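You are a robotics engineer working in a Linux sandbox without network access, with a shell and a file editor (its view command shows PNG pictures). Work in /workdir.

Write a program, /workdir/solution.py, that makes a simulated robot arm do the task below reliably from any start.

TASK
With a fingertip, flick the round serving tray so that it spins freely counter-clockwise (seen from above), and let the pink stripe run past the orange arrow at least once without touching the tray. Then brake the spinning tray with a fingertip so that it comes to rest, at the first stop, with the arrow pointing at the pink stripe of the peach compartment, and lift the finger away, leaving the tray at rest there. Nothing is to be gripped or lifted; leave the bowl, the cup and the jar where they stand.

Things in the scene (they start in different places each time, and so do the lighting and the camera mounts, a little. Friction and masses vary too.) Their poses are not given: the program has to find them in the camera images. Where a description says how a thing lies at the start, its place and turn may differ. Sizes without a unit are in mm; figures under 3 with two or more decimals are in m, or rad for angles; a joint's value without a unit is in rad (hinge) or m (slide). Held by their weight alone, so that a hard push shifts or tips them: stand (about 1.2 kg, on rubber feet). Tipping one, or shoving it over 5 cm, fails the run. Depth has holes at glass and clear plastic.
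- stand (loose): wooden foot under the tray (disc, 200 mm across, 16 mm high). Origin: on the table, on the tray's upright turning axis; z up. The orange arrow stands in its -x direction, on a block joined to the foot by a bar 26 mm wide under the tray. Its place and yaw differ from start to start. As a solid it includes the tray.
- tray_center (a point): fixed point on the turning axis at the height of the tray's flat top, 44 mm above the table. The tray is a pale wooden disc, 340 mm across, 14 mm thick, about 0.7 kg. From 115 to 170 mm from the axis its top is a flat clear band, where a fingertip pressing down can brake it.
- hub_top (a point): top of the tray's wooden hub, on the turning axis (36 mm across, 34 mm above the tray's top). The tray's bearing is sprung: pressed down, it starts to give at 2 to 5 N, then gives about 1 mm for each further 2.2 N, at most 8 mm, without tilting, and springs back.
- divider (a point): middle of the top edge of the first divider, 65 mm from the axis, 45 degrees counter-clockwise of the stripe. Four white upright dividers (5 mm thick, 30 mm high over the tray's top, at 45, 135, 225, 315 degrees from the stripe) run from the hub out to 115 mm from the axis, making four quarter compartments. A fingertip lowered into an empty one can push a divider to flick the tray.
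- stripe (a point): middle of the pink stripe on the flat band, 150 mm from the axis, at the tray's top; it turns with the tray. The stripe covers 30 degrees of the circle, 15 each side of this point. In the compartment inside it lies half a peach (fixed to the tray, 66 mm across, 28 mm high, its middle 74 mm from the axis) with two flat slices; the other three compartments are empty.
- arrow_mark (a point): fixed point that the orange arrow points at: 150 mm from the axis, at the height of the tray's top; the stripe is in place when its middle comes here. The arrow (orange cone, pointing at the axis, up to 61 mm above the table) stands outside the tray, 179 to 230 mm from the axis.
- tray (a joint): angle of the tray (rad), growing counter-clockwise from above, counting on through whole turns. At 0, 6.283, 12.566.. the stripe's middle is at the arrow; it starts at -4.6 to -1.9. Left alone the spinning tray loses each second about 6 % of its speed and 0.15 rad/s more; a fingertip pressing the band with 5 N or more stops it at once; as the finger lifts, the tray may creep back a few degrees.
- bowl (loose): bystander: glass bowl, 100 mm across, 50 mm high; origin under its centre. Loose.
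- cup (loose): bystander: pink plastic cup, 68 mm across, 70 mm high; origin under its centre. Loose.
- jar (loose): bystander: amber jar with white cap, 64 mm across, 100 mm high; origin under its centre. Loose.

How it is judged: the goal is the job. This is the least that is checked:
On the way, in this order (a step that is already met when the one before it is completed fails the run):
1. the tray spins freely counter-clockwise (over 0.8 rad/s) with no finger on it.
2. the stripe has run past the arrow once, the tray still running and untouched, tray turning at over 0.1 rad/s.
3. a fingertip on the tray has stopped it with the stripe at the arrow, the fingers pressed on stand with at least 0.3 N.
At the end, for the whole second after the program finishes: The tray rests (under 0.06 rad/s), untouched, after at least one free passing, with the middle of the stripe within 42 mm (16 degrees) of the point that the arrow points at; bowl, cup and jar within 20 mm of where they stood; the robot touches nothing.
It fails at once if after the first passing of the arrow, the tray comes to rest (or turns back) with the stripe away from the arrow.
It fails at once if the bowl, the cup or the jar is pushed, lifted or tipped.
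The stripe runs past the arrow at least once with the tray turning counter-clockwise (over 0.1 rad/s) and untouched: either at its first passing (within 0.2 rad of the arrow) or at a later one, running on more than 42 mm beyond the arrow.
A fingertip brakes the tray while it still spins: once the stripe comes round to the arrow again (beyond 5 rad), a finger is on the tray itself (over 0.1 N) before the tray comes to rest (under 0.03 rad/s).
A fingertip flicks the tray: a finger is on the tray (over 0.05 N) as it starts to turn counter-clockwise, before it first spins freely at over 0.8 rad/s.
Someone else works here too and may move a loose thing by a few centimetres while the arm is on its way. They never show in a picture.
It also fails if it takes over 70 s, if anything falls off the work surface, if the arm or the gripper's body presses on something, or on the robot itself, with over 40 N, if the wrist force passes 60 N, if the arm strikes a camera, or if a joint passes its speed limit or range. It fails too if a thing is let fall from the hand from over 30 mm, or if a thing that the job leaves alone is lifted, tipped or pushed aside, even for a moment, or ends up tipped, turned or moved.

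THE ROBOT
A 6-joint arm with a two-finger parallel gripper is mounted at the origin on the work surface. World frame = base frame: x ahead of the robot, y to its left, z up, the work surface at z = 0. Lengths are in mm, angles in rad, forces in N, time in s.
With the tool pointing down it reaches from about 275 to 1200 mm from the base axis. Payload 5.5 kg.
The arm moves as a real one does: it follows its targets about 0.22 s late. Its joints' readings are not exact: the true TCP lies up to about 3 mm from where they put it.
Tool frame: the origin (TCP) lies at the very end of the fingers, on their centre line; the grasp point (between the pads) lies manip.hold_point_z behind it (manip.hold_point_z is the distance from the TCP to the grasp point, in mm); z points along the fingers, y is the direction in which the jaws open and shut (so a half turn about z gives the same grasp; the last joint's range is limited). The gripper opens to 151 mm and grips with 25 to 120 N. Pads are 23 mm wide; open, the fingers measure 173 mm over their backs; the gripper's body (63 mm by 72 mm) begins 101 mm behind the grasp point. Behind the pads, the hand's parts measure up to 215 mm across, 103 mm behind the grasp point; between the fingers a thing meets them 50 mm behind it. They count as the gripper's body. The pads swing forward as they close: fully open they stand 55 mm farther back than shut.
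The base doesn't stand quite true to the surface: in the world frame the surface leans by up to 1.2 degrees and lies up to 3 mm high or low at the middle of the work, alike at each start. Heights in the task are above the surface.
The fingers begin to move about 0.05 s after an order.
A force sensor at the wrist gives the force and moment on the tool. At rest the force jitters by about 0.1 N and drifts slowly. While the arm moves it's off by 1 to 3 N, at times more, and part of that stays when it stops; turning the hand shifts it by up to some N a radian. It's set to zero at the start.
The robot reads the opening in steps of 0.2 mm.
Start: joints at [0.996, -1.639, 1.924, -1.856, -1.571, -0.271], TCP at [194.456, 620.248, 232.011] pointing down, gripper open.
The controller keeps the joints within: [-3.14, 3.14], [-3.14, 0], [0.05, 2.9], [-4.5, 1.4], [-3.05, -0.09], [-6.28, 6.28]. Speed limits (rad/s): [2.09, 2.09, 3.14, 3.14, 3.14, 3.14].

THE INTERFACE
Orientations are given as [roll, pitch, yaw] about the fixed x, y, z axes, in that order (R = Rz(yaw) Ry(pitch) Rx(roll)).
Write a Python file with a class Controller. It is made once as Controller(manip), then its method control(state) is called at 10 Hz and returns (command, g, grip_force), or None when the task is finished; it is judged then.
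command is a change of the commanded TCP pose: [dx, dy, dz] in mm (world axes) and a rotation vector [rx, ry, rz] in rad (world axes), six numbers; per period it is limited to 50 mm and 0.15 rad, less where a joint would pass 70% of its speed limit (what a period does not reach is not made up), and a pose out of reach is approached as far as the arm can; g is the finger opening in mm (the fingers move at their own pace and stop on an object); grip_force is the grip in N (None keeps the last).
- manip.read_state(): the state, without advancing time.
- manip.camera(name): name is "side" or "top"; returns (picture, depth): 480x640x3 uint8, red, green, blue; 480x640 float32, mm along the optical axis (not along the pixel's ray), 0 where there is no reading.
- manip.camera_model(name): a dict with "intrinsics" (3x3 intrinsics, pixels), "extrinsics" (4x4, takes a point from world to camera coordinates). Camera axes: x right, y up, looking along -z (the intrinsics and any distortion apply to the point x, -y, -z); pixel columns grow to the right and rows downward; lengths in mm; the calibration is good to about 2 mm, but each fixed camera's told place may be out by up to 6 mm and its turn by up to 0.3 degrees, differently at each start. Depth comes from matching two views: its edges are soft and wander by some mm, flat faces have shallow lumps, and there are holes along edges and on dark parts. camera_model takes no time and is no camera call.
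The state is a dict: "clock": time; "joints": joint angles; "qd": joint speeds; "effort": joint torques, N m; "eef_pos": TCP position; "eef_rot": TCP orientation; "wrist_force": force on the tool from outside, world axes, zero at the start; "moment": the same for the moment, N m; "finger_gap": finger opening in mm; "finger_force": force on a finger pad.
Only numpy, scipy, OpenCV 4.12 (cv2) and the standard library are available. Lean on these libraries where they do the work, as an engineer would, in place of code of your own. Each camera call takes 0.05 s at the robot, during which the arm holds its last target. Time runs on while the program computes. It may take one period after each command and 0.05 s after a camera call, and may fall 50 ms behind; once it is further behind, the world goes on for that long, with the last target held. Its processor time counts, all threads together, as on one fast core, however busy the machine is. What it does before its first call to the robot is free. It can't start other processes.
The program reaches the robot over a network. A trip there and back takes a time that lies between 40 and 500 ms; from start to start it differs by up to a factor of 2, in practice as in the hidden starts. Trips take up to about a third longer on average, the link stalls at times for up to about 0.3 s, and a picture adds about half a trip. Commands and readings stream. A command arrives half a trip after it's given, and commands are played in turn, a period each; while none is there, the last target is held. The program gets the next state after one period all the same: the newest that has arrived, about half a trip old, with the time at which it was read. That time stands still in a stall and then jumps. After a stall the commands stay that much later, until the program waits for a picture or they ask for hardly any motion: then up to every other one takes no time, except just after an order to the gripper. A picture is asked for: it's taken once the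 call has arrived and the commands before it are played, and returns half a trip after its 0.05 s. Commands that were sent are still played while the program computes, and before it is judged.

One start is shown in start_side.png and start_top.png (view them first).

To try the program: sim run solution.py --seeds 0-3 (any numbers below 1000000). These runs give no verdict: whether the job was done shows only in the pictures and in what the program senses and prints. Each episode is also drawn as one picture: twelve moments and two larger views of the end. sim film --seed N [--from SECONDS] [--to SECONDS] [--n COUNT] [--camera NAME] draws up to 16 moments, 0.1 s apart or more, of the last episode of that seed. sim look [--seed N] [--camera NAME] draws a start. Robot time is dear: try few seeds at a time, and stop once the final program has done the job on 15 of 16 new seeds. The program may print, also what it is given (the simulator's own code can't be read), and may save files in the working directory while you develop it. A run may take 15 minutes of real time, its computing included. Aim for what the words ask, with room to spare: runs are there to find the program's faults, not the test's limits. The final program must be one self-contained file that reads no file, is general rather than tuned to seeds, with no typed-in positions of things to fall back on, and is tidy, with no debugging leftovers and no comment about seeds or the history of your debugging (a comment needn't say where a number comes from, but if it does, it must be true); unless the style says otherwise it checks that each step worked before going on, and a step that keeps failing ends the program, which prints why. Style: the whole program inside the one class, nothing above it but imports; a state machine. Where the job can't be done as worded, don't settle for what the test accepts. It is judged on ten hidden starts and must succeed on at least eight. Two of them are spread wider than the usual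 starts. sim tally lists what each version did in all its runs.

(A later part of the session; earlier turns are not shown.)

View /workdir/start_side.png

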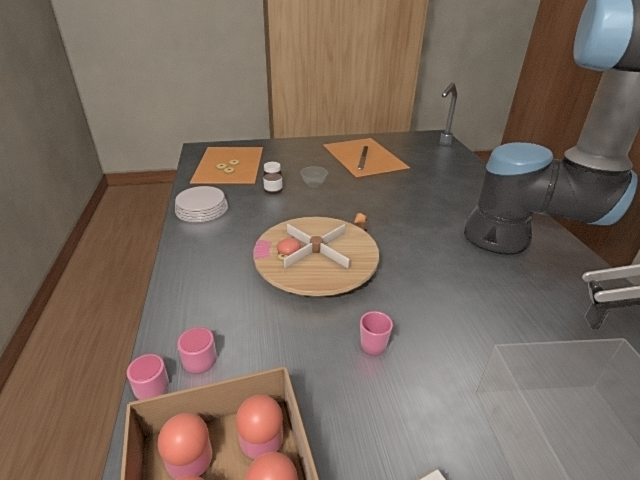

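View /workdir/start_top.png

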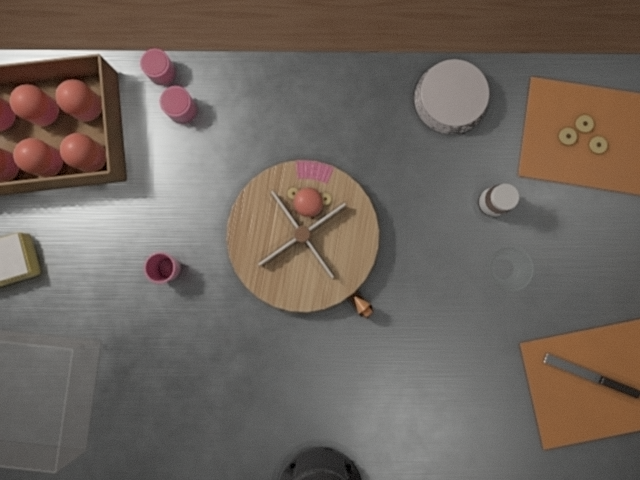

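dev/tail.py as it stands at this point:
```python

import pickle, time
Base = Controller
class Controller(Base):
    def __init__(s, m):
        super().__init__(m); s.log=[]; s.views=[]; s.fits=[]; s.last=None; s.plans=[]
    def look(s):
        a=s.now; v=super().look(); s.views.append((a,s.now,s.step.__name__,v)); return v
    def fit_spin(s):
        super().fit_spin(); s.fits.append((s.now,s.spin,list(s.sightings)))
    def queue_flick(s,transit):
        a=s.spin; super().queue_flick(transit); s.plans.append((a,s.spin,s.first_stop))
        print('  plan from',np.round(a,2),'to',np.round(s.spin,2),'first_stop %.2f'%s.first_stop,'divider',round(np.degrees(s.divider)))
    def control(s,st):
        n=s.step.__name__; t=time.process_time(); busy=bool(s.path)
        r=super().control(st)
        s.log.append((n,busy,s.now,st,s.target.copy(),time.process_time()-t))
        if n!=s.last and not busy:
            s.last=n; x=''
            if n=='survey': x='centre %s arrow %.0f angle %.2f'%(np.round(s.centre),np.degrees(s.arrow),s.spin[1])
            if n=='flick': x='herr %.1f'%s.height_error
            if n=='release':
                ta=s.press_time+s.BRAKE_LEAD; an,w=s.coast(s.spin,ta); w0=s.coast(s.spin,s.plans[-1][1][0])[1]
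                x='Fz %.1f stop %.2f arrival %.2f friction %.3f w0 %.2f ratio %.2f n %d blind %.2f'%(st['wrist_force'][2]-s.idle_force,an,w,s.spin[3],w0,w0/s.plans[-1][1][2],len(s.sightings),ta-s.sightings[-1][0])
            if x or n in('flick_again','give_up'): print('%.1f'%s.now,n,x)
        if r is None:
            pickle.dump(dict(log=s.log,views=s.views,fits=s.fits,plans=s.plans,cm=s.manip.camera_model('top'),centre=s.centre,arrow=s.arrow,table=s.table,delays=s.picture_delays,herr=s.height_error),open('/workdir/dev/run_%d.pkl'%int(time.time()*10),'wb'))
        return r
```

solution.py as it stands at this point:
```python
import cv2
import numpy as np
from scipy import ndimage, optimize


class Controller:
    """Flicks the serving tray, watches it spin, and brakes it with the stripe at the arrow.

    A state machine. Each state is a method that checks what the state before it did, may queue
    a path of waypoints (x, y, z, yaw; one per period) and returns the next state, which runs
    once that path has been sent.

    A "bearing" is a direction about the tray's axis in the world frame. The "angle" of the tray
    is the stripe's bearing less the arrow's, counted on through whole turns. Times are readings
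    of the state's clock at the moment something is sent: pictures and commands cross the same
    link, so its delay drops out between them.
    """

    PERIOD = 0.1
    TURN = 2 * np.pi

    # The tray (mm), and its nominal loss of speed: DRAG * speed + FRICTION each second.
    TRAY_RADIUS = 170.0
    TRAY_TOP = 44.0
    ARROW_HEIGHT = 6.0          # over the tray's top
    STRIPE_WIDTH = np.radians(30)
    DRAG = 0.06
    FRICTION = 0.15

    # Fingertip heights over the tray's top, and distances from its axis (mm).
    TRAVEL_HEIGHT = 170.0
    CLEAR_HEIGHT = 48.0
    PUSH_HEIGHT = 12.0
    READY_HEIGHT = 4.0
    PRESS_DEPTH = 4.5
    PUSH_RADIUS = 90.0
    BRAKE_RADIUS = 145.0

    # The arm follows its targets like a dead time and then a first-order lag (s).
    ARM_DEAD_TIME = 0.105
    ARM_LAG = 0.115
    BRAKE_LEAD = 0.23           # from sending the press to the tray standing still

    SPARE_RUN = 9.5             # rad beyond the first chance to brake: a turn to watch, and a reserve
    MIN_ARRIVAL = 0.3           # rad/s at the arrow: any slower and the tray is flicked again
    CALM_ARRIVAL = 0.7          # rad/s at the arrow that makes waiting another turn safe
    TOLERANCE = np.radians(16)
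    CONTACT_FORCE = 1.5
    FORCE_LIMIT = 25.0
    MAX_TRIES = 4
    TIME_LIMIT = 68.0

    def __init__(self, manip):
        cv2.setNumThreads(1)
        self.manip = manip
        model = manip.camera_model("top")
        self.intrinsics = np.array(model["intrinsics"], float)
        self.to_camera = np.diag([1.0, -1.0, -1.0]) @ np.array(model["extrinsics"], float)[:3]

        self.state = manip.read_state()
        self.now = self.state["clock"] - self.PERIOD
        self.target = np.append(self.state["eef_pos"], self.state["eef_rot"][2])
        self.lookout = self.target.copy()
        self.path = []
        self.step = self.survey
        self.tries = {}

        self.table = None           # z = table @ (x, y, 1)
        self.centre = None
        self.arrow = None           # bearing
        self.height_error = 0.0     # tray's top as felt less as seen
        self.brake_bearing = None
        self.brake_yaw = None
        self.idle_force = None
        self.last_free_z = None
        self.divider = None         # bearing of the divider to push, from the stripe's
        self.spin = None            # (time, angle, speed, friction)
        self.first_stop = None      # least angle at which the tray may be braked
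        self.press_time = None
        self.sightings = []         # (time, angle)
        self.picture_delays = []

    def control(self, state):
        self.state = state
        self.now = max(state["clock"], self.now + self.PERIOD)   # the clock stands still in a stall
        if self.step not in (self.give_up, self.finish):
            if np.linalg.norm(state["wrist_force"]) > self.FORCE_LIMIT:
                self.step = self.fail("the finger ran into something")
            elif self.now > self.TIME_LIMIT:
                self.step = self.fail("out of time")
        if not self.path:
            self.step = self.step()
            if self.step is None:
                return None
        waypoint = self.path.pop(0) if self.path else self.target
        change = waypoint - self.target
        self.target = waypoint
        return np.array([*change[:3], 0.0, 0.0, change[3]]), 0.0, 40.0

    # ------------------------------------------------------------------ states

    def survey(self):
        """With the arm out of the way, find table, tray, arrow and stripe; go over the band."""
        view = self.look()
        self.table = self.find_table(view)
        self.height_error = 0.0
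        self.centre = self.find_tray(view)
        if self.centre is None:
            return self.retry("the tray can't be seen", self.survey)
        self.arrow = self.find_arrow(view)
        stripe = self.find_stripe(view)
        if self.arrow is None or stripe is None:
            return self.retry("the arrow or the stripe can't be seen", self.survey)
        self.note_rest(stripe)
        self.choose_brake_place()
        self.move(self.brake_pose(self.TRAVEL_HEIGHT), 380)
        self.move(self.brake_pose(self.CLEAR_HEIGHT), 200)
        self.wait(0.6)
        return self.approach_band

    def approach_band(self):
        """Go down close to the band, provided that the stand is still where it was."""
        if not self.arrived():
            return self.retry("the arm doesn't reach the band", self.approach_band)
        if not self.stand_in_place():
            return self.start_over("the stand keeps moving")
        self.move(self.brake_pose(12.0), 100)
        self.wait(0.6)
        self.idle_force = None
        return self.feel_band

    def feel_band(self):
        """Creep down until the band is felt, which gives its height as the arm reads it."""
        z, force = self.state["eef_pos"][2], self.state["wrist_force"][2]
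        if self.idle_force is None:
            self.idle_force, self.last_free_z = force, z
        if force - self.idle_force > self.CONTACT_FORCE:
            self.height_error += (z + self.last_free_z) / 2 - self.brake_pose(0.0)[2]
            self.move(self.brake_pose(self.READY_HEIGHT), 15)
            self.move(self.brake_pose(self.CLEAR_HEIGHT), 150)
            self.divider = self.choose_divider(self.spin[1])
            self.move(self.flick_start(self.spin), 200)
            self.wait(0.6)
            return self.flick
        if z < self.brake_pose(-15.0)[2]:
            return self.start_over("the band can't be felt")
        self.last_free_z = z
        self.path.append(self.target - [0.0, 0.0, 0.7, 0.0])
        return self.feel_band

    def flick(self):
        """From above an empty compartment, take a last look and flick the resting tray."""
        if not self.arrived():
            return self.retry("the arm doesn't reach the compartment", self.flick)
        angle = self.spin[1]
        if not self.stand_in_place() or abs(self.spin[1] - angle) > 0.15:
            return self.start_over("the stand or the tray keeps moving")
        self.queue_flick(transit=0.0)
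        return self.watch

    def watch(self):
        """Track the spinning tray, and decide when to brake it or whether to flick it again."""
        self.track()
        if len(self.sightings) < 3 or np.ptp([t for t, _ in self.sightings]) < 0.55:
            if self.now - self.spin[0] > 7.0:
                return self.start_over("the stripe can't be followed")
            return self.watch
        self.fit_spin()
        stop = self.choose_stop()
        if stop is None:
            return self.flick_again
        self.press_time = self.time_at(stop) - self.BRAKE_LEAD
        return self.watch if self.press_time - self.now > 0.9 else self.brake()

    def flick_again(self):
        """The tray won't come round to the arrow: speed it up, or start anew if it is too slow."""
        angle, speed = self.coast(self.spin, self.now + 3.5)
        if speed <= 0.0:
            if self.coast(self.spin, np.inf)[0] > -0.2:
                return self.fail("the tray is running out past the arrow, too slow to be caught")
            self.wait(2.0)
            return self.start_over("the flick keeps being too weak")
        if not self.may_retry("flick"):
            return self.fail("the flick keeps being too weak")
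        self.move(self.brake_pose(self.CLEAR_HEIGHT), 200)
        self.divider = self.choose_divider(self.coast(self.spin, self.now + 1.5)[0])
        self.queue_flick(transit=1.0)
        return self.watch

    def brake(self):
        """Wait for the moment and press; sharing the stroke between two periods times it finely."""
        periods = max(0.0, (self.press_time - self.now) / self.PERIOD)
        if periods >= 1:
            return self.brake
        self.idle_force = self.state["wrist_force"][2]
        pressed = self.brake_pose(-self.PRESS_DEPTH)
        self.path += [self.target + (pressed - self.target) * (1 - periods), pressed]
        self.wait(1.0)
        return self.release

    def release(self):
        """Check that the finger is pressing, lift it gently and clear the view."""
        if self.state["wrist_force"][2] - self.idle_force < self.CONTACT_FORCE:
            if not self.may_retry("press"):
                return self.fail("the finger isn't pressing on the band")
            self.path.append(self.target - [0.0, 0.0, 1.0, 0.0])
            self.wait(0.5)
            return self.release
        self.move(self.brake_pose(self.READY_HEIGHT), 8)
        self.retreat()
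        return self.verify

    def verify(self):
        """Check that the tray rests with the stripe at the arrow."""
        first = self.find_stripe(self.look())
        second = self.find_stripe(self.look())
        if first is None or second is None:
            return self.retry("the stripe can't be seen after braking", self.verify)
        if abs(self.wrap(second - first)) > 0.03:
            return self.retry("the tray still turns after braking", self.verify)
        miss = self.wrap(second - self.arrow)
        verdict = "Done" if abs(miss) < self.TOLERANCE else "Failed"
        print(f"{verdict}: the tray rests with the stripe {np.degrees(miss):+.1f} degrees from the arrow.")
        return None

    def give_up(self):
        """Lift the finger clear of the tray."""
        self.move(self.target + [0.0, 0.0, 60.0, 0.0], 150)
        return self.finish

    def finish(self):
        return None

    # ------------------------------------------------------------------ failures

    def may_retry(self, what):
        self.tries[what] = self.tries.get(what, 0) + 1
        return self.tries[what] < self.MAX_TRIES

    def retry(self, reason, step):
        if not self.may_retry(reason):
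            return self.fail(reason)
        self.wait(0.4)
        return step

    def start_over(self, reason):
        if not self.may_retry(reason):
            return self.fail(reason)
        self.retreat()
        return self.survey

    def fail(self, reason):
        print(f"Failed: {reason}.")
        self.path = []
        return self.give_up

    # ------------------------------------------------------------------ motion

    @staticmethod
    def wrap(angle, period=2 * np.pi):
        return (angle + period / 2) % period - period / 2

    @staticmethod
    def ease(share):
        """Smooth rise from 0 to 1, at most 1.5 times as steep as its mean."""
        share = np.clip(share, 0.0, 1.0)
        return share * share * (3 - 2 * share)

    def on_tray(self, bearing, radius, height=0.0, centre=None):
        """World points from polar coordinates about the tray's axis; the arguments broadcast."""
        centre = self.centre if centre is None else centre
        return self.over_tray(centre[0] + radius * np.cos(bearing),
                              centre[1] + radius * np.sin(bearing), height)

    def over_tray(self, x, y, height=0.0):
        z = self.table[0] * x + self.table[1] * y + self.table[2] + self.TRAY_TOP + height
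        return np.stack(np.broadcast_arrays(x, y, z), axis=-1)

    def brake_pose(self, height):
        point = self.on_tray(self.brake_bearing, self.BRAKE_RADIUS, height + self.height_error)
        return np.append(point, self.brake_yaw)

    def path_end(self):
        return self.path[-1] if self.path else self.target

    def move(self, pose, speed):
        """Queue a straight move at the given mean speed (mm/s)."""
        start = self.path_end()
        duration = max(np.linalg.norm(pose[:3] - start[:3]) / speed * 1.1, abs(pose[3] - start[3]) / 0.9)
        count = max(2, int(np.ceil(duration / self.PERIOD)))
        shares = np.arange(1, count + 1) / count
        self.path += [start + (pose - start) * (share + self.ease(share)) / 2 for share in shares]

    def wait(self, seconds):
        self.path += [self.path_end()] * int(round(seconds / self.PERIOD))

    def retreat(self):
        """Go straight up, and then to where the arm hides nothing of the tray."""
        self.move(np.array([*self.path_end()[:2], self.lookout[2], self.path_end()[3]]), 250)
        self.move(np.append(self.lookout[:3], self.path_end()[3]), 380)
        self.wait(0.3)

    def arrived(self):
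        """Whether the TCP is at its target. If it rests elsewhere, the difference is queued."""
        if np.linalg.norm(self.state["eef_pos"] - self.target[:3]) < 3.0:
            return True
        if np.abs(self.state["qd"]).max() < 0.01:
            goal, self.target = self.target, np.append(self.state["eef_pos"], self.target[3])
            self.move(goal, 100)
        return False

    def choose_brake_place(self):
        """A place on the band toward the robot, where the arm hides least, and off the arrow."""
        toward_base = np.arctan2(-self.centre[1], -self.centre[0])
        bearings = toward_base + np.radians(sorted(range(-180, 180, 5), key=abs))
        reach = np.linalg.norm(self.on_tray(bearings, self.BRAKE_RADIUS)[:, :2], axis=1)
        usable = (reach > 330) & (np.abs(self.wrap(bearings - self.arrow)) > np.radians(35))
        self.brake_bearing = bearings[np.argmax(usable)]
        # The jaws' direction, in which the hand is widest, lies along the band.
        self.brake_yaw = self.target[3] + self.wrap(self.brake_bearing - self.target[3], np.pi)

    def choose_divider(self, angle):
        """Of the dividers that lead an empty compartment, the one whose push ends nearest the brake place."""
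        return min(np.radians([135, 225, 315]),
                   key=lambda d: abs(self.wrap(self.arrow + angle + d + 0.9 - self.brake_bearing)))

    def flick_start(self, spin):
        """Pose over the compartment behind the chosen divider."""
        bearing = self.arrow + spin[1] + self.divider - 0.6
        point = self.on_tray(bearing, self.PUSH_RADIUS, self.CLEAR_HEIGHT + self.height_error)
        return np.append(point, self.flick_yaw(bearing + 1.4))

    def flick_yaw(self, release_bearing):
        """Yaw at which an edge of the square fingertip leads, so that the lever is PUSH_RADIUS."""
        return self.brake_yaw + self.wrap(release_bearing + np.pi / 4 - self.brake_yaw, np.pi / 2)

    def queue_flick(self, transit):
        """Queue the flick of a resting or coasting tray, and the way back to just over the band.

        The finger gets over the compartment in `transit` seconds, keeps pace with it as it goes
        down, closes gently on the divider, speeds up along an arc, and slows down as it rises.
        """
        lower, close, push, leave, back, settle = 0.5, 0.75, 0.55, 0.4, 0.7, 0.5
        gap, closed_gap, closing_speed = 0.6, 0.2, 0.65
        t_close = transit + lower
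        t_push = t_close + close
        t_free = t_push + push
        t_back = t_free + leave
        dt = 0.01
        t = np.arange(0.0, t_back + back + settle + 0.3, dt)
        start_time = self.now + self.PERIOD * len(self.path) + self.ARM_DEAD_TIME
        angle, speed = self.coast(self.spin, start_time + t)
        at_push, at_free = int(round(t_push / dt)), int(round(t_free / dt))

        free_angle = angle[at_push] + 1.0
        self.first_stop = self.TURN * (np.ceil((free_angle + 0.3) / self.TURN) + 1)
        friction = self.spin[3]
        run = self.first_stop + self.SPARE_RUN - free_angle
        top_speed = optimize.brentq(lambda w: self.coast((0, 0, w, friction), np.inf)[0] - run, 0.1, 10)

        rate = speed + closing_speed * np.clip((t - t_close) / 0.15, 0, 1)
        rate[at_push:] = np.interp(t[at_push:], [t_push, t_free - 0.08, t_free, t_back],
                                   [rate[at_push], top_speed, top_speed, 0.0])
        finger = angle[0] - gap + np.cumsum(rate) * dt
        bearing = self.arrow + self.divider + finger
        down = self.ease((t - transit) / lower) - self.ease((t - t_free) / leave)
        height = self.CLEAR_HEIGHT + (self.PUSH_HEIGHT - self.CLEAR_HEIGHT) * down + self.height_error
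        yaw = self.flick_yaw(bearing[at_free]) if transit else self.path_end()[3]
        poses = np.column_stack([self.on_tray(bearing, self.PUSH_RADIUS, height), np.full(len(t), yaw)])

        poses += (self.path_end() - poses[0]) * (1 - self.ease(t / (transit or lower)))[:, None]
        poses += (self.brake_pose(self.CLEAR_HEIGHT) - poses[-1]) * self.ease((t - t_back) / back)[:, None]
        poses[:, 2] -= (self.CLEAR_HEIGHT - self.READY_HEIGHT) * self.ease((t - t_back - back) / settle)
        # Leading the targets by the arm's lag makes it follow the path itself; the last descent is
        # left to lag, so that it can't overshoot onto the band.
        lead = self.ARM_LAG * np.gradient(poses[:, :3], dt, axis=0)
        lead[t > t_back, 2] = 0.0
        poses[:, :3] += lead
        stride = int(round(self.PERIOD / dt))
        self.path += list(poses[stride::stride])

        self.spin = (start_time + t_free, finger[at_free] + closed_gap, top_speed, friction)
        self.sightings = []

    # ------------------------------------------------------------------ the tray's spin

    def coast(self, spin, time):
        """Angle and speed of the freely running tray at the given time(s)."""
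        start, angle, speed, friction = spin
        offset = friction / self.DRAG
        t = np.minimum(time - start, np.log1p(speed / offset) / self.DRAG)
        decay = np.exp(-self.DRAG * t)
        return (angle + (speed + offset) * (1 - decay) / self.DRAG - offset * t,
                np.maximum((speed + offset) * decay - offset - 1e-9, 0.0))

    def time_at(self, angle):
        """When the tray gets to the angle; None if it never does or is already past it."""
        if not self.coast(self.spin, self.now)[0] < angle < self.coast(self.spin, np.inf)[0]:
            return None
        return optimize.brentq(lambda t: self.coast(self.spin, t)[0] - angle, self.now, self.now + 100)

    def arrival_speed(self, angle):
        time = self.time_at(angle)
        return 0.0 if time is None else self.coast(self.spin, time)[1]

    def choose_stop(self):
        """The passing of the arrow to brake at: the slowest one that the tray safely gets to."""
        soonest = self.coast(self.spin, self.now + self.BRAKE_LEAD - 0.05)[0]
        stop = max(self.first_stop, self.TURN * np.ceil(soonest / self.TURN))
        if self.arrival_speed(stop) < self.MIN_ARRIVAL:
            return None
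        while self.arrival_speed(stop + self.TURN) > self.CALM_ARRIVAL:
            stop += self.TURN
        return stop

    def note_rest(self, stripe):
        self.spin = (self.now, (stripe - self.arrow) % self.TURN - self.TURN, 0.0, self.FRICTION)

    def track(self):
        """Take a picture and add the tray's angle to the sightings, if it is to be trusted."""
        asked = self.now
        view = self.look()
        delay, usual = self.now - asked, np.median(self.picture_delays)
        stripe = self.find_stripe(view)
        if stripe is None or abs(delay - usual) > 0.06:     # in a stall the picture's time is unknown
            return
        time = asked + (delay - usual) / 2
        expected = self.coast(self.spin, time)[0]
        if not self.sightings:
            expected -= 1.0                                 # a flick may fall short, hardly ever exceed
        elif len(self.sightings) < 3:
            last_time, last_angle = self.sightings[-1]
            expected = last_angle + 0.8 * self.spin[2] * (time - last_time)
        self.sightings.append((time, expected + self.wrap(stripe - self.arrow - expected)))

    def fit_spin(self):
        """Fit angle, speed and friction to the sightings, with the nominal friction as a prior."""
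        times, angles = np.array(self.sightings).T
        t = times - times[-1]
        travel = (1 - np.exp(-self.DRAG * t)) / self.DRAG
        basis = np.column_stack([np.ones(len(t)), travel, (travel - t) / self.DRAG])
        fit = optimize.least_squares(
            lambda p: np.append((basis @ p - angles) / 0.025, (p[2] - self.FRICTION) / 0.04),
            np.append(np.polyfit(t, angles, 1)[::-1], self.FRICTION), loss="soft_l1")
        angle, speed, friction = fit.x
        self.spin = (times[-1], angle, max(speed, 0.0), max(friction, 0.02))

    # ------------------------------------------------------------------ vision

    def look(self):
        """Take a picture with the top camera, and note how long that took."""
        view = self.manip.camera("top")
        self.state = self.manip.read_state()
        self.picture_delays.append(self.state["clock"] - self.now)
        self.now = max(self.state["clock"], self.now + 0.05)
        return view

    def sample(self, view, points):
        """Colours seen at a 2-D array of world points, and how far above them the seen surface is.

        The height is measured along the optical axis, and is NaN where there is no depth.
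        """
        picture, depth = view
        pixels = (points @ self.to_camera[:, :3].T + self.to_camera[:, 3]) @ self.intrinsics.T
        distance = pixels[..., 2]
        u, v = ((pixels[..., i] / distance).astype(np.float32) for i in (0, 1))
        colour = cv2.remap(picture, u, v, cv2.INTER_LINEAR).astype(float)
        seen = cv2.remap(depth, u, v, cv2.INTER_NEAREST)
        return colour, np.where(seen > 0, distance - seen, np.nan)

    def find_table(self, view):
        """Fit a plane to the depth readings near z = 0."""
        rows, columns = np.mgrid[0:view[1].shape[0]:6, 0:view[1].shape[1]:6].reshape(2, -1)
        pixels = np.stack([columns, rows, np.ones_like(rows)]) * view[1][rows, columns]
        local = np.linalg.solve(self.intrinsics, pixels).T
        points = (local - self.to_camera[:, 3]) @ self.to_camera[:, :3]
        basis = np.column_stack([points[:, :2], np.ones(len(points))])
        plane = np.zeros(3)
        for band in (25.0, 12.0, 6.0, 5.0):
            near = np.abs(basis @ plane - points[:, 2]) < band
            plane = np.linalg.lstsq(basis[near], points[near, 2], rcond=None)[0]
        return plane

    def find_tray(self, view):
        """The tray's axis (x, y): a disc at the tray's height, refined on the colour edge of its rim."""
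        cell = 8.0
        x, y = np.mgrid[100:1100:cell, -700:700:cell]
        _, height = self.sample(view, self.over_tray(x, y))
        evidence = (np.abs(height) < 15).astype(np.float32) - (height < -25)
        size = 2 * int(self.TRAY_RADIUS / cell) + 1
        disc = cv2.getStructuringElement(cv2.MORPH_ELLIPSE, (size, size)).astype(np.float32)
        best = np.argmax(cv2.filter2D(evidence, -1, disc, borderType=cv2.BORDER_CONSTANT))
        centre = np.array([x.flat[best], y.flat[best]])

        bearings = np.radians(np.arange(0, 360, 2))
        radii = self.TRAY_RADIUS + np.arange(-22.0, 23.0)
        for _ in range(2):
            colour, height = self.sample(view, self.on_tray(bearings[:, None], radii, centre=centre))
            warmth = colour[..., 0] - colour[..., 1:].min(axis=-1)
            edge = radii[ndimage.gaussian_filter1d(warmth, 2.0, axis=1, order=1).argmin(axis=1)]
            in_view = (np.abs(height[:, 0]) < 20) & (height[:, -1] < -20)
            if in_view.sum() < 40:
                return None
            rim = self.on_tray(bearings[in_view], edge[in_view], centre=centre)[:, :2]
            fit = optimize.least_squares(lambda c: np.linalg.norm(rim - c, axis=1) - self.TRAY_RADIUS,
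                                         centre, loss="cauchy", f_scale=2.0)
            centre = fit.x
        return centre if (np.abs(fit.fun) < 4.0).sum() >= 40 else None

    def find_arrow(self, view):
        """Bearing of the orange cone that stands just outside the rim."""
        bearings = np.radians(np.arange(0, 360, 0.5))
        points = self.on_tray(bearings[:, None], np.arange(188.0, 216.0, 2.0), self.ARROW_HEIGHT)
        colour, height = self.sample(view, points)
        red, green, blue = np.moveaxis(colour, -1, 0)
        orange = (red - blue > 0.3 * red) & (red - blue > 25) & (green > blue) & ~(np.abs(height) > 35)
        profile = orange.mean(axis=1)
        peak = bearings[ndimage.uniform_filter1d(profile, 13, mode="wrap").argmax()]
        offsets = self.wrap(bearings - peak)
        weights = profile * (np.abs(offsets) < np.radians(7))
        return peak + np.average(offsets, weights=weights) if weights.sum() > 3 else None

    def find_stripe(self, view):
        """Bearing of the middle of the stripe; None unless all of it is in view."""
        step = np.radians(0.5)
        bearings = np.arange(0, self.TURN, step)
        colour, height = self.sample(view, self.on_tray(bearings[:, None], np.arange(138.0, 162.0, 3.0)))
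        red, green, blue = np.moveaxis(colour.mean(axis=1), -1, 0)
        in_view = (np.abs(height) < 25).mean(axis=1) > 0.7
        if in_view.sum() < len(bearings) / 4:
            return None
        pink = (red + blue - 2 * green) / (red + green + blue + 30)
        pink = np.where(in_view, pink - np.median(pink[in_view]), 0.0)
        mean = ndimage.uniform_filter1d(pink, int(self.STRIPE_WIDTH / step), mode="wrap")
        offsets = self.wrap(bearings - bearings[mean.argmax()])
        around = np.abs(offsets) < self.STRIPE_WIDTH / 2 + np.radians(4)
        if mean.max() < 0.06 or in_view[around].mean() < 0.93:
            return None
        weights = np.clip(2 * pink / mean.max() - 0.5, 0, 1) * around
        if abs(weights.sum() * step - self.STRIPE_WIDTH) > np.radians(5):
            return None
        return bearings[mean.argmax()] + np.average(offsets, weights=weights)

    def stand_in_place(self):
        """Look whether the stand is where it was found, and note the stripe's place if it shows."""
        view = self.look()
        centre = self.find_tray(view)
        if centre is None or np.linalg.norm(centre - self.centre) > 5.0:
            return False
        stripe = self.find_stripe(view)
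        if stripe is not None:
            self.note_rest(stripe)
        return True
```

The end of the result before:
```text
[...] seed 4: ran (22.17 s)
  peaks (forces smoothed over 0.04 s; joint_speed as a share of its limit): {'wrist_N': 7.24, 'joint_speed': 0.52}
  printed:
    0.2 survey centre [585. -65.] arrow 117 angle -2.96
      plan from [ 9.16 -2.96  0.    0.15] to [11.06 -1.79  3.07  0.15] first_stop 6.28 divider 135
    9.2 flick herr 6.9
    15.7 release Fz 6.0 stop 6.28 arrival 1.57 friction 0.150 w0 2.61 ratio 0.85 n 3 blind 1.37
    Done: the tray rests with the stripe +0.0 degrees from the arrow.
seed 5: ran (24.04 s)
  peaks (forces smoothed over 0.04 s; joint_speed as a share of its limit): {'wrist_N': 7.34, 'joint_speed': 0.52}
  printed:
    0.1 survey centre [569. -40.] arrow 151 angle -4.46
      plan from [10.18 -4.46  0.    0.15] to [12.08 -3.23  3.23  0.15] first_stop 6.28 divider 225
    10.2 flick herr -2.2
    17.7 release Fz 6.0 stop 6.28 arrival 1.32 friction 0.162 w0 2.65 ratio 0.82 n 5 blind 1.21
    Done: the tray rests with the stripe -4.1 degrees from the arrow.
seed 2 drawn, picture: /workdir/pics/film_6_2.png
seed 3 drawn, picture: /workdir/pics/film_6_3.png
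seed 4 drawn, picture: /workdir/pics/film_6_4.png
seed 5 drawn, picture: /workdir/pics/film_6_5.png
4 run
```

```bash
cd /workdir; cat > dev/flk.py <<'E'
import pickle,numpy as np,sys,glob
sys.path.insert(0,'/workdir')
from solution import Controller as C
np.set_printoptions(precision=2,suppress=True,linewidth=180)
c=C.__new__(C)
for f in sorted(glob.glob('/workdir/dev/run_*.pkl'))[int(sys.argv[1]):]:
    R=pickle.load(open(f,'rb')); a,b,fs=R['plans'][0]; sp=R['fits'][-1][1]
    print(f,R['centre'],'delay',np.median(R['delays']),np.max(R['delays']))
    L=[l for l in R['log'] if b[0]-0.9<l[3]['clock']<b[0]+0.5]
    t=np.array([l[3]['clock'] for l in L]); d=np.array([l[3]['eef_pos'][:2]-R['centre'] for l in L]); be=np.unwrap(np.arctan2(d[:,1],d[:,0]))
    trip=(np.median(R['delays'])-.05)/1.5
    tr=c.coast(sp,t-trip)[0]+R['arrow']
    print(' t  ',t-b[0]-trip); print(' w  ',np.gradient(be,t)); print(' r  ',np.hypot(*d.T)); print(' gap',(tr-be+np.pi/4)%(np.pi/2))
    print(' yaw',np.degrees((np.array([l[3]['eef_rot'][2] for l in L])-be)%np.pi).round())
    F=np.array([l[3]['wrist_force'] for l in L]); print(' Ft ',-F[:,0]*np.sin(be)+F[:,1]*np.cos(be))
E
python3 dev/flk.py -5; sim film --seed 5 --from 11.4 --to 12.9 --n 16 --camera side
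```

```text
/workdir/dev/run_17992162001.pkl [582.53 186.53] delay 0.22499999999999787 0.2499999999999467
 t   [-0.93 -0.82 -0.72 -0.62 -0.52 -0.42 -0.35 -0.23 -0.12 -0.03  0.08  0.17  0.27  0.37]
 w   [0.65 0.65 0.65 0.7  0.87 1.21 1.53 2.01 2.39 2.43 2.04 1.52 0.87 0.53]
 r   [89.84 89.83 89.85 89.84 89.8  89.62 89.38 88.84 88.18 87.86 88.49 89.13 89.69 89.92]
 gap [0.57 0.81 1.03 1.24 1.45 0.05 0.15 0.26 0.3  0.31 0.34 0.41 0.54 0.74]
 yaw [ 24.  20.  16.  13.   8.   3. 177. 165. 151. 138. 123. 114. 107. 104.]
 Ft  [ 0.23 -0.17 -0.41 -0.08 -0.12  0.27 -0.6  -1.19 -0.07 -0.5  -0.73  0.7   0.27  1.27]
/workdir/dev/run_17992163189.pkl [585.24 -64.96] delay 0.2541500000000001 0.3166000000000011
 t   [-0.94 -0.84 -0.73 -0.63 -0.55 -0.43 -0.33 -0.25 -0.13 -0.05  0.07  0.16  0.26]
 w   [0.65 0.63 0.61 0.64 0.79 1.22 1.71 2.15 2.72 2.88 2.48 1.87 1.51]
 r   [89.93 89.93 89.95 89.95 89.88 89.62 89.27 88.74 87.7  87.17 87.8  88.44 88.85]
 gap [0.79 1.02 1.26 1.48 0.09 0.3  0.43 0.49 0.52 0.49 0.47 0.5  0.6 ]
 yaw [115. 111. 107. 104. 100.  94.  86.  76.  60.  46.  27.  16.   7.]
 Ft  [ 0.05  0.18 -0.17 -2.76 -0.24 -2.14 -1.46 -2.32 -1.84 -0.98  0.37  0.61  0.04]
/workdir/dev/run_17992163258.pkl [568.55 -40.48] delay 0.1916499999999992 0.2917000000000005
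 t   [-0.91 -0.8  -0.7  -0.6  -0.5  -0.42 -0.3  -0.2  -0.1  -0.01  0.09  0.19  0.3   0.39]
 w   [0.65 0.65 0.65 0.72 0.99 1.38 2.02 2.56 2.94 2.9  2.41 1.7  0.86 0.49]
 r   [89.86 89.85 89.85 89.85 89.7  89.41 88.72 87.98 87.18 86.9  87.63 88.41 89.14 89.69]
 gap [0.9  1.14 1.37 0.02 0.22 0.36 0.48 0.52 0.51 0.48 0.47 0.52 0.66 0.85]
 yaw [113. 109. 105. 102.  97.  92.  80.  67.  51.  35.  19.   7. 179. 177.]
 Ft  [-0.3  -0.22  0.14 -0.79 -1.05 -1.06 -1.28 -1.77 -1.78  0.64  0.47  2.09  1.49  1.57]
/workdir/dev/run_17992163494.pkl [ 499.12 -130.1 ] delay 0.18329999999999913 0.24170000000000336
 t   [-0.9  -0.8  -0.7  -0.59 -0.49 -0.43 -0.43 -0.2  -0.1   0.01  0.11  0.21  0.3   0.41]
 w   [0.65 0.65 0.66 0.76 1.03  nan  nan 1.72 1.84 2.3  2.41 2.   1.41 1.03]
 r   [89.83 89.83 89.83 89.81 89.69 89.42 89.42 88.5  89.83 89.67 89.16 89.34 89.7  90.12]
 gap [0.91 1.12 1.32 1.54 0.15 0.25 0.25 0.41 0.5  0.54 0.54 0.55 0.61 0.76]
 yaw [ 23.  19.  15.  11.   6.   2.   2. 158. 149. 136. 122. 108.  99.  93.]
 Ft  [-0.24  0.18  0.06 -0.55 -9.41 -1.78 -1.78  1.68 -0.68 -1.29  0.85  1.44  1.18  1.23]
/workdir/dev/run_17992163554.pkl [564.93 -26.2 ] delay 0.1750000000000007 0.24169999999999803
 t   [-0.88 -0.78 -0.68 -0.58 -0.48 -0.38 -0.27 -0.18 -0.1   0.03  0.12  0.22  0.32]
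 w   [0.65 0.65 0.66 0.74 1.03 1.52 2.11 2.63 2.95 2.8  2.27 1.53 1.15]
 r   [89.91 89.91 89.91 89.87 89.67 89.39 88.75 87.95 87.12 87.09 87.91 88.54 88.95]
 gap [0.27 0.54 0.82 1.09 1.34 1.54 0.13 0.2  0.23 0.24 0.29 0.4  0.59]
 yaw [113. 109. 105. 102.  97.  90.  79.  66.  53.  31.  17.   6. 179.]
 Ft  [-0.25 -0.18  0.06 -1.11 -1.49 -1.16 -2.06 -0.22 -0.92  0.02  1.37  1.15  0.98]
picture: /workdir/pics/part_0_5.png
numpy/lib/_function_base_impl.py:1309: RuntimeWarning: divide by zero encountered in divide
  a = -(dx2) / (dx1 * (dx1 + dx2))
numpy/lib/_function_base_impl.py:1310: RuntimeWarning: divide by zero encountered in divide
  b = (dx2 - dx1) / (dx1 * dx2)
numpy/lib/_function_base_impl.py:1311: RuntimeWarning: divide by zero encountered in divide
  c = dx1 / (dx2 * (dx1 + dx2))
numpy/lib/_function_base_impl.py:1317: RuntimeWarning: invalid value encountered in add
  out[tuple(slice1)] = a * f[tuple(slice2)] + b * f[tuple(slice3)] \
```

View /workdir/pics/part_0_5.png

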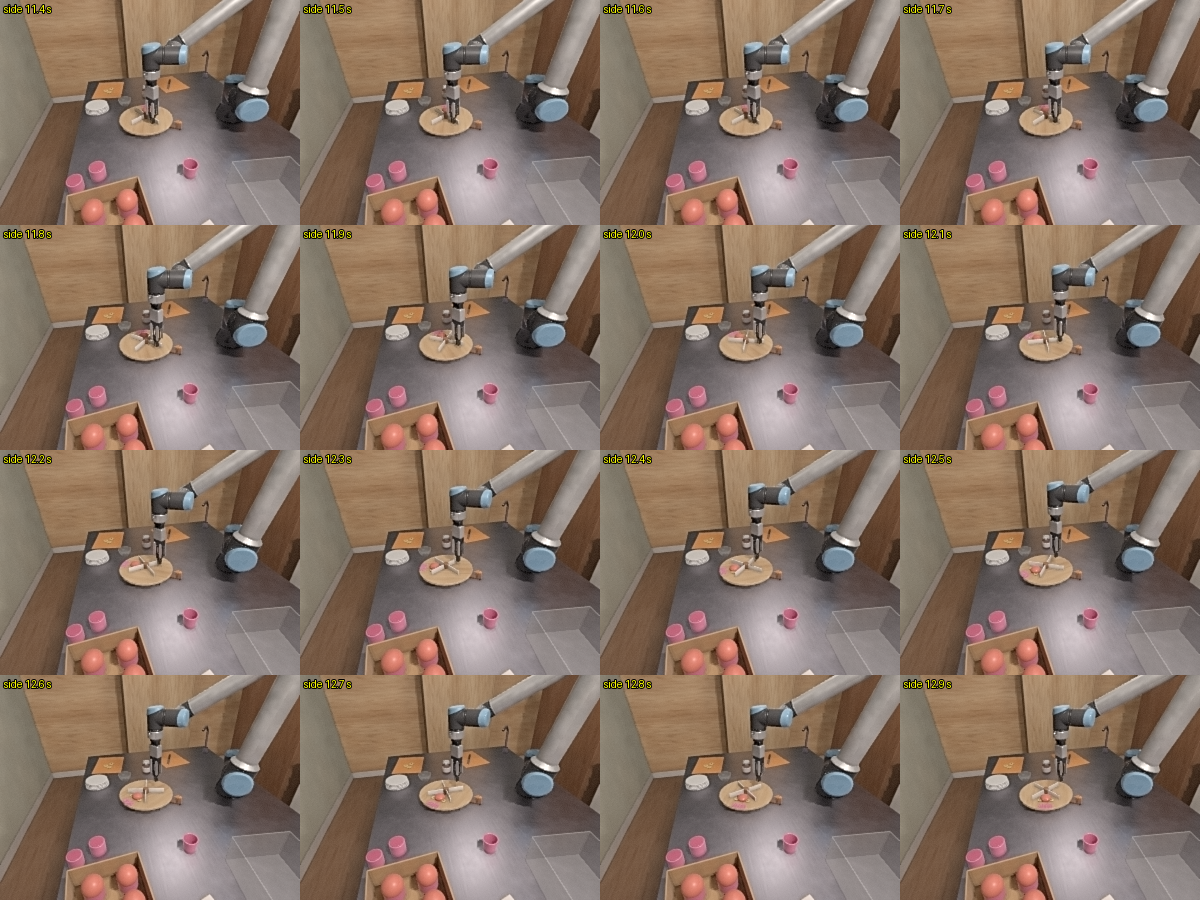

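```bash
cd /workdir; cat > dev/st.py <<'E'
import pickle,numpy as np,sys,glob,cv2
np.set_printoptions(precision=2,suppress=True,linewidth=180)
for f in sorted(glob.glob('/workdir/dev/run_*.pkl'))[int(sys.argv[1]):]:
    R=pickle.load(open(f,'rb')); L=R['log']
    print(R['centre'],'T',round(L[-1][2]),'stale',[(round(l[2],1),round(l[2]-l[3]['clock'],2)) for l in L if l[1] and l[2]-l[3]['clock']>0.055]); print('  delays',np.array(R['delays']))
    K=R['cm']['intrinsics']; E=np.diag([1,-1,-1])@R['cm']['extrinsics'][:3]
    a,b,n,(p,d)=[v for v in R['views'] if v[2]=='watch'][-1]
    tcp=[l for l in L if l[2]>=b][0][3]['eef_pos']
    m=((p[...,2].astype(int)-p[...,0])>25)&(d>0)
    v,u=np.nonzero(m); P=(np.linalg.solve(K,np.stack([u,v,np.ones_like(u)])*d[v,u]).T-E[:,3])@E[:,:3]
    k=np.linalg.norm(P[:,:2]-tcp[:2],axis=1)<70; zt=np.percentile(P[k,2],70); k&=abs(P[:,2]-zt)<25
    print('  cap-tcp',np.r_[(np.percentile(P[k,:2],2,axis=0)+np.percentile(P[k,:2],98,axis=0))/2,zt]-tcp,'herr',round(R['herr'],1), 'plane',R['table']*[1e3,1e3,1])
    s=np.array(R['fits'][-1][2]); 
    sys.path.insert(0,'/workdir'); from solution import Controller as C
    print('  res',np.round(s[:,1]-C.__new__(C).coast(R['fits'][-1][1],s[:,0])[0],3).tolist())
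E
python3 dev/st.py 0
```

```text
[582.53 186.53] T 20 stale []
  delays [0.06 0.22 0.23 0.23 0.21 0.2  0.2  0.23 0.21 0.25 0.22]
  cap-tcp [-10.74   5.49 453.41] herr 0.0 plane [ 10.55  13.05 -10.  ]
  res [0.008, -0.011, -0.003, 0.006]
[585.24 -64.96] T 21 stale [(4.0, 0.07), (4.1, 0.17), (16.0, 0.06)]
  delays [0.18 0.24 0.32 0.27 0.24 0.27 0.32 0.23]
  cap-tcp [ -9.34   3.91 447.93] herr 6.9 plane [  9.51   7.64 -16.3 ]
  res [0.0, -0.001, 0.0]
[568.55 -40.48] T 23 stale [(0.2, 0.1), (0.3, 0.2), (9.4, 0.12)]
  delays [0.12 0.27 0.28 0.2  0.18 0.18 0.19 0.18 0.29 0.19 0.21 0.18]
  cap-tcp [ -5.63   7.05 454.59] herr -2.2 plane [11.26  8.15 -7.54]
  res [-0.016, 0.007, 0.021, -0.004, -0.005]
[ 499.12 -130.1 ] T 29 stale [(4.8, 0.08), (9.7, 0.12), (16.9, 0.08), (19.1, 0.13), (25.2, 0.1), (26.5, 0.09)]
  delays [0.23 0.17 0.21 0.24 0.22 0.18 0.18 0.18 0.16 0.17 0.17 0.21 0.18]
  cap-tcp [  3.53   8.16 459.6 ] herr -7.8 plane [14.4   8.29 -2.21]
  res [0.012, -0.02, 0.001, 0.002, 0.002]
[564.93 -26.2 ] T 32 stale [(7.4, 0.09), (11.1, 0.06), (15.0, 0.12), (15.1, 0.22)]
  delays [0.13 0.17 0.17 0.23 0.24 0.17 0.17 0.19 0.17 0.18 0.18 0.17 0.18 0.18 0.18 0.17 0.18 0.17 0.18 0.18 0.19 0.17 0.18 0.19 0.18]
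  cap-tcp [ -2.76   0.61 455.29] herr -0.8 plane [10.89  4.7  -8.4 ]
  res [0.014, -0.01, 0.008, -0.004, -0.015, 0.003, -0.014, 0.009, 0.001, 0.008, 0.008, 0.008, -0.009, -0.008, 0.001]
```

```bash
cd /workdir; python3 - <<'E'
s=open('solution.py').read()
def rep(a,b):
    global s
    assert s.count(a)==1,(s.count(a),a); s=s.replace(a,b)
def between(a,b,new):
    global s
    i=s.index(a); j=s.index(b,i); s=s[:i]+new+s[j:]
rep("PRESS_DEPTH = 4.5","PRESS_DEPTH = 5.0"); rep("BRAKE_RADIUS = 145.0","BRAKE_RADIUS = 148.0")
rep("BRAKE_LEAD = 0.23           # from sending the press to the tray standing still",
    "BRAKE_LEAD = 0.25           # the press is sent this early; errs early, as a stall only delays\n    FLICK_YIELD = 0.9           # share of the finger's planned top speed that the tray gets")
rep("MIN_ARRIVAL = 0.3 ","MIN_ARRIVAL = 0.4 ")
rep("    TOLERANCE =","    CATCH_TIME = 3.5            # s that it takes to catch up with the running tray and push it\n    TOLERANCE =")
rep("self.brake_pose(self.TRAVEL_HEIGHT), 380","self.brake_pose(self.TRAVEL_HEIGHT), 300")
rep("self.path_end()[3]), 380","self.path_end()[3]), 300")
rep("        self.path = []\n        self.step = self.survey","        self.path = []\n        self.last_order = self.now  # when the target last changed\n        self.step = self.survey")
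rep("        self.target = waypoint\n","        self.target = waypoint\n        if change.any():\n            self.last_order = self.now\n")
rep("        self.first_stop = None ","        self.let_go = None          # planned (time, angle) at the end of the flick\n        self.first_stop = None ")
between("    def watch(self):","    def brake(self):",'''    def watch(self):
        """Track the spinning tray, and decide when to brake it or whether to flick it again."""
        self.track()
        if not self.spin_is_measured():
            if self.now - self.let_go[0] > 8.0:
                return self.start_over("the stripe can't be followed")
            return self.watch
        self.fit_spin()
        stop = self.choose_stop()
        if stop is None:
            return self.flick_again
        self.press_time = self.time_at(stop) - self.BRAKE_LEAD
        if self.press_time - self.now < 0.8:
            return self.brake
        self.make_up_shortfall()
        return self.watch

    def flick_again(self):
        """The tray won't come round to the arrow: speed it up, or start anew if it stops short of it."""
        if not self.may_retry("flick"):
            return self.fail("the flick keeps being too weak")
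        if not self.can_catch():
            if self.coast(self.spin, np.inf)[0] > -0.2:
                return self.fail("the tray is running out past the arrow, too slow to be caught")
            return self.start_over("the flick keeps being too weak")
        self.move(self.brake_pose(self.CLEAR_HEIGHT), 200)
        self.divider = self.choose_divider(self.coast(self.spin, self.now + 2.0)[0])
        self.queue_flick(transit=1.0)
        return self.watch

''')
between("    def move(self, pose","    def wait(",'''    def move(self, pose, speed):
        """Queue a move at the given mean speed (mm/s). It bends round the base, to stay within reach."""
        start, end = (np.array([np.hypot(x, y), np.arctan2(y, x), z, yaw])
                      for x, y, z, yaw in (self.path_end(), pose))
        change = end - start
        length = np.linalg.norm(change[:3] * [1.0, (start[0] + end[0]) / 2, 1.0])
        count = max(2, int(np.ceil(max(length / speed, abs(change[3]) / 0.9) / self.PERIOD)))
        for share in np.arange(1, count + 1) / count:
            reach, heading, z, yaw = start + change * (share + self.ease(share)) / 2
            self.path.append(np.array([reach * np.cos(heading), reach * np.sin(heading), z, yaw]))

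''')
between("    def arrived(self):","    def choose_brake_place",'''    def arrived(self):
        self.make_up_shortfall()
        return not self.path and np.linalg.norm(self.state["eef_pos"] - self.target[:3]) < 3.0

    def make_up_shortfall(self):
        """If the arm has settled away from its target, as after a clipped command, queue the rest."""
        settled = self.state["clock"] - self.last_order > 1.2
        if settled and np.linalg.norm(self.state["eef_pos"] - self.target[:3]) > 1.0:
            goal, self.target = self.target, np.append(self.state["eef_pos"], self.target[3])
            self.move(goal, 100)

''')
rep("lower, close, push, leave, back, settle = 0.5, 0.75, 0.55, 0.4, 0.7, 0.5","lower, close, push, leave, back, settle = 0.5, 0.75, 0.55, 0.4, 0.9, 0.5")
rep('''        top_speed = optimize.brentq(lambda w: self.coast((0, 0, w, friction), np.inf)[0] - run, 0.1, 10)
''','''        wanted = optimize.brentq(lambda w: self.coast((0, 0, w, friction), np.inf)[0] - run, 0.1, 10)
        top_speed = min(wanted / self.FLICK_YIELD, 3.6)
''')
rep("free_angle = angle[at_push] + 1.0","free_angle = angle[at_push] + 1.4")
rep("        self.spin = (start_time + t_free, finger[at_free] + closed_gap, top_speed, friction)\n","        self.let_go = (start_time + t_free, finger[at_free] + closed_gap)\n")
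rep("self.flick_yaw(bearing + 1.4)","self.flick_yaw(bearing + 1.55)")
rep('''        if self.arrival_speed(stop) < self.MIN_ARRIVAL:''','''        if self.arrival_speed(stop) < (self.MIN_ARRIVAL if self.can_catch() else 0.05):''')
rep("    def choose_stop(self):",'''    def can_catch(self):
        return self.coast(self.spin, self.now + self.CATCH_TIME)[1] > 0.05

    def choose_stop(self):''')
between("        expected = self.coast(self.spin, time)[0]","    def fit_spin",'''        if self.spin_is_measured():
            expected = self.coast(self.spin, time)[0]
        elif self.sightings and time - self.sightings[-1][0] < 1.7:
            expected = self.sightings[-1][1] + np.pi - 0.3  # it has gone forward, by less than a turn
        else:
            self.sightings, expected = [], 0.0
        self.sightings.append((time, expected + self.wrap(stripe - self.arrow - expected)))

    def spin_is_measured(self):
        return len(self.sightings) >= 3

''')
rep('''        self.spin = (times[-1], angle, max(speed, 0.0), max(friction, 0.02))
''','''        speed, friction = max(speed, 0.0), max(friction, 0.02)
        # The whole turns follow from where the flick let go of the tray.
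        traced_back = self.coast((times[-1], angle, speed, friction), self.let_go[0])[0]
        turns = self.TURN * np.round((self.let_go[1] - traced_back) / self.TURN)
        self.sightings = list(zip(times, angles + turns))
        self.spin = (times[-1], angle + turns, speed, friction)
''')
open('solution.py','w').write(s)
t=open('dev/tail.py').read()
t=t.replace("s.plans.append((a,s.spin,s.first_stop))","s.plans.append((a,s.let_go,s.first_stop))").replace("np.round(s.spin,2),'first","np.round(s.let_go,2),'first").replace(" ratio %.2f","").replace("w0,w0/s.plans[-1][1][2],","w0,")
open('dev/tail.py','w').write(t)
open('dev/weak.py','w').write('''
Logged = Controller
class Controller(Logged):
    def queue_flick(s, transit):
        s.FLICK_YIELD = 0.9 if s.plans else 1.9
        super().queue_flick(transit)
''')
E
cat solution.py dev/tail.py > dev/logged.py; cat dev/logged.py dev/weak.py > dev/logged_weak.py; sim run dev/logged_weak.py --seeds 6-7;  sim run dev/logged.py --seeds 8-11
```

```text
seed 6: ran (33.92 s)
  peaks (forces smoothed over 0.04 s; joint_speed as a share of its limit): {'wrist_N': 6.48, 'joint_speed': 0.37}
  printed:
    0.2 survey centre [ 601. -119.] arrow 170 angle -1.93
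      plan from [10.48 -1.93  0.    0.15] to [12.39 -1.25] first_stop 6.28 divider 315
    10.5 flick herr -1.3
      plan from [15.51  2.86  0.99  0.15] to [19.05  6.38] first_stop 18.85 divider 315
    15.8 flick_again 
    27.2 release Fz 5.6 stop 25.13 arrival 1.71 friction 0.121 w0 3.72 n 11 blind 1.00
    Done: the tray rests with the stripe +3.5 degrees from the arrow.
seed 7: ran (18.17 s)
  peaks (forces smoothed over 0.04 s; joint_speed as a share of its limit): {'wrist_N': 5.55, 'joint_speed': 0.33}
  printed:
    0.2 survey centre [589. 153.] arrow 158 angle -3.78
      plan from [ 9.25 -3.78  0.    0.15] to [11.16 -3.07] first_stop 6.28 divider 225
    9.2 flick herr -0.6
    Failed: the tray is running out past the arrow, too slow to be caught.
    16.2 flick_again 
    16.3 give_up 
seed 6 drawn, picture: /workdir/pics/film_8_6.png
seed 7 drawn, picture: /workdir/pics/film_8_7.png
2 run
seed 8: ran (33.13 s)
  peaks (forces smoothed over 0.04 s; joint_speed as a share of its limit): {'wrist_N': 6.27, 'joint_speed': 0.42}; upsets: ['stand was moved 16 mm at 3.6 s']
  printed:
    0.2 survey centre [551.  40.] arrow 222 angle -2.25
    7.8 survey centre [560.  53.] arrow 222 angle -2.25
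      plan from [11.68 -2.25  0.    0.15] to [20.28 -1.01] first_stop 6.28 divider 315
    18.4 flick herr -5.6
    26.7 release Fz 5.3 stop 12.57 arrival 1.71 friction 0.140 w0 3.30 n 7 blind 1.07
    Done: the tray rests with the stripe -0.2 degrees from the arrow.
seed 9: ran (33.55 s)
  peaks (forces smoothed over 0.04 s; joint_speed as a share of its limit): {'wrist_N': 8.03, 'joint_speed': 0.38}; upsets: ['stand was moved 22 mm at 3.5 s']
  printed:
    0.1 survey centre [652. -33.] arrow 230 angle -2.66
    8.0 survey centre [633. -44.] arrow 230 angle -2.65
      plan from [17.08 -2.65  0.    0.15] to [18.99 -1.4 ] first_stop 6.28 divider 135
    17.1 flick herr 5.0
    26.8 release Fz 6.8 stop 12.57 arrival 1.02 friction 0.178 w0 3.09 n 9 blind 1.57
    Done: the tray rests with the stripe -0.4 degrees from the arrow.
seed 10: ran (26.04 s)
  peaks (forces smoothed over 0.04 s; joint_speed as a share of its limit): {'wrist_N': 7.85, 'joint_speed': 0.34}
  printed:
    0.1 survey centre [580.  71.] arrow 144 angle -3.22
      plan from [ 9.48 -3.22  0.    0.15] to [11.39 -1.94] first_stop 6.28 divider 135
    9.5 flick herr 2.1
    19.9 release Fz 6.5 stop 12.57 arrival 0.79 friction 0.205 w0 3.20 n 14 blind 1.09
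    Done: the tray rests with the stripe -1.7 degrees from the arrow.
seed 11: ran (27.84 s)
  peaks (forces smoothed over 0.04 s; joint_speed as a share of its limit): {'wrist_N': 6.18, 'joint_speed': 0.35}
  printed:
    0.2 survey centre [566.  -5.] arrow 109 angle -4.21
      plan from [ 4.6  -4.21  0.    0.15] to [12.76 -2.9 ] first_stop 6.28 divider 225
    10.8 flick herr -2.6
    21.3 release Fz 5.4 stop 12.57 arrival 1.16 friction 0.129 w0 3.07 n 9 blind 1.26
    Done: the tray rests with the stripe +0.3 degrees from the arrow.
seed 8 drawn, picture: /workdir/pics/film_12_8.png
seed 9 drawn, picture: /workdir/pics/film_12_9.png
seed 10 drawn, picture: /workdir/pics/film_12_10.png
seed 11 drawn, picture: /workdir/pics/film_12_11.png
4 run
```

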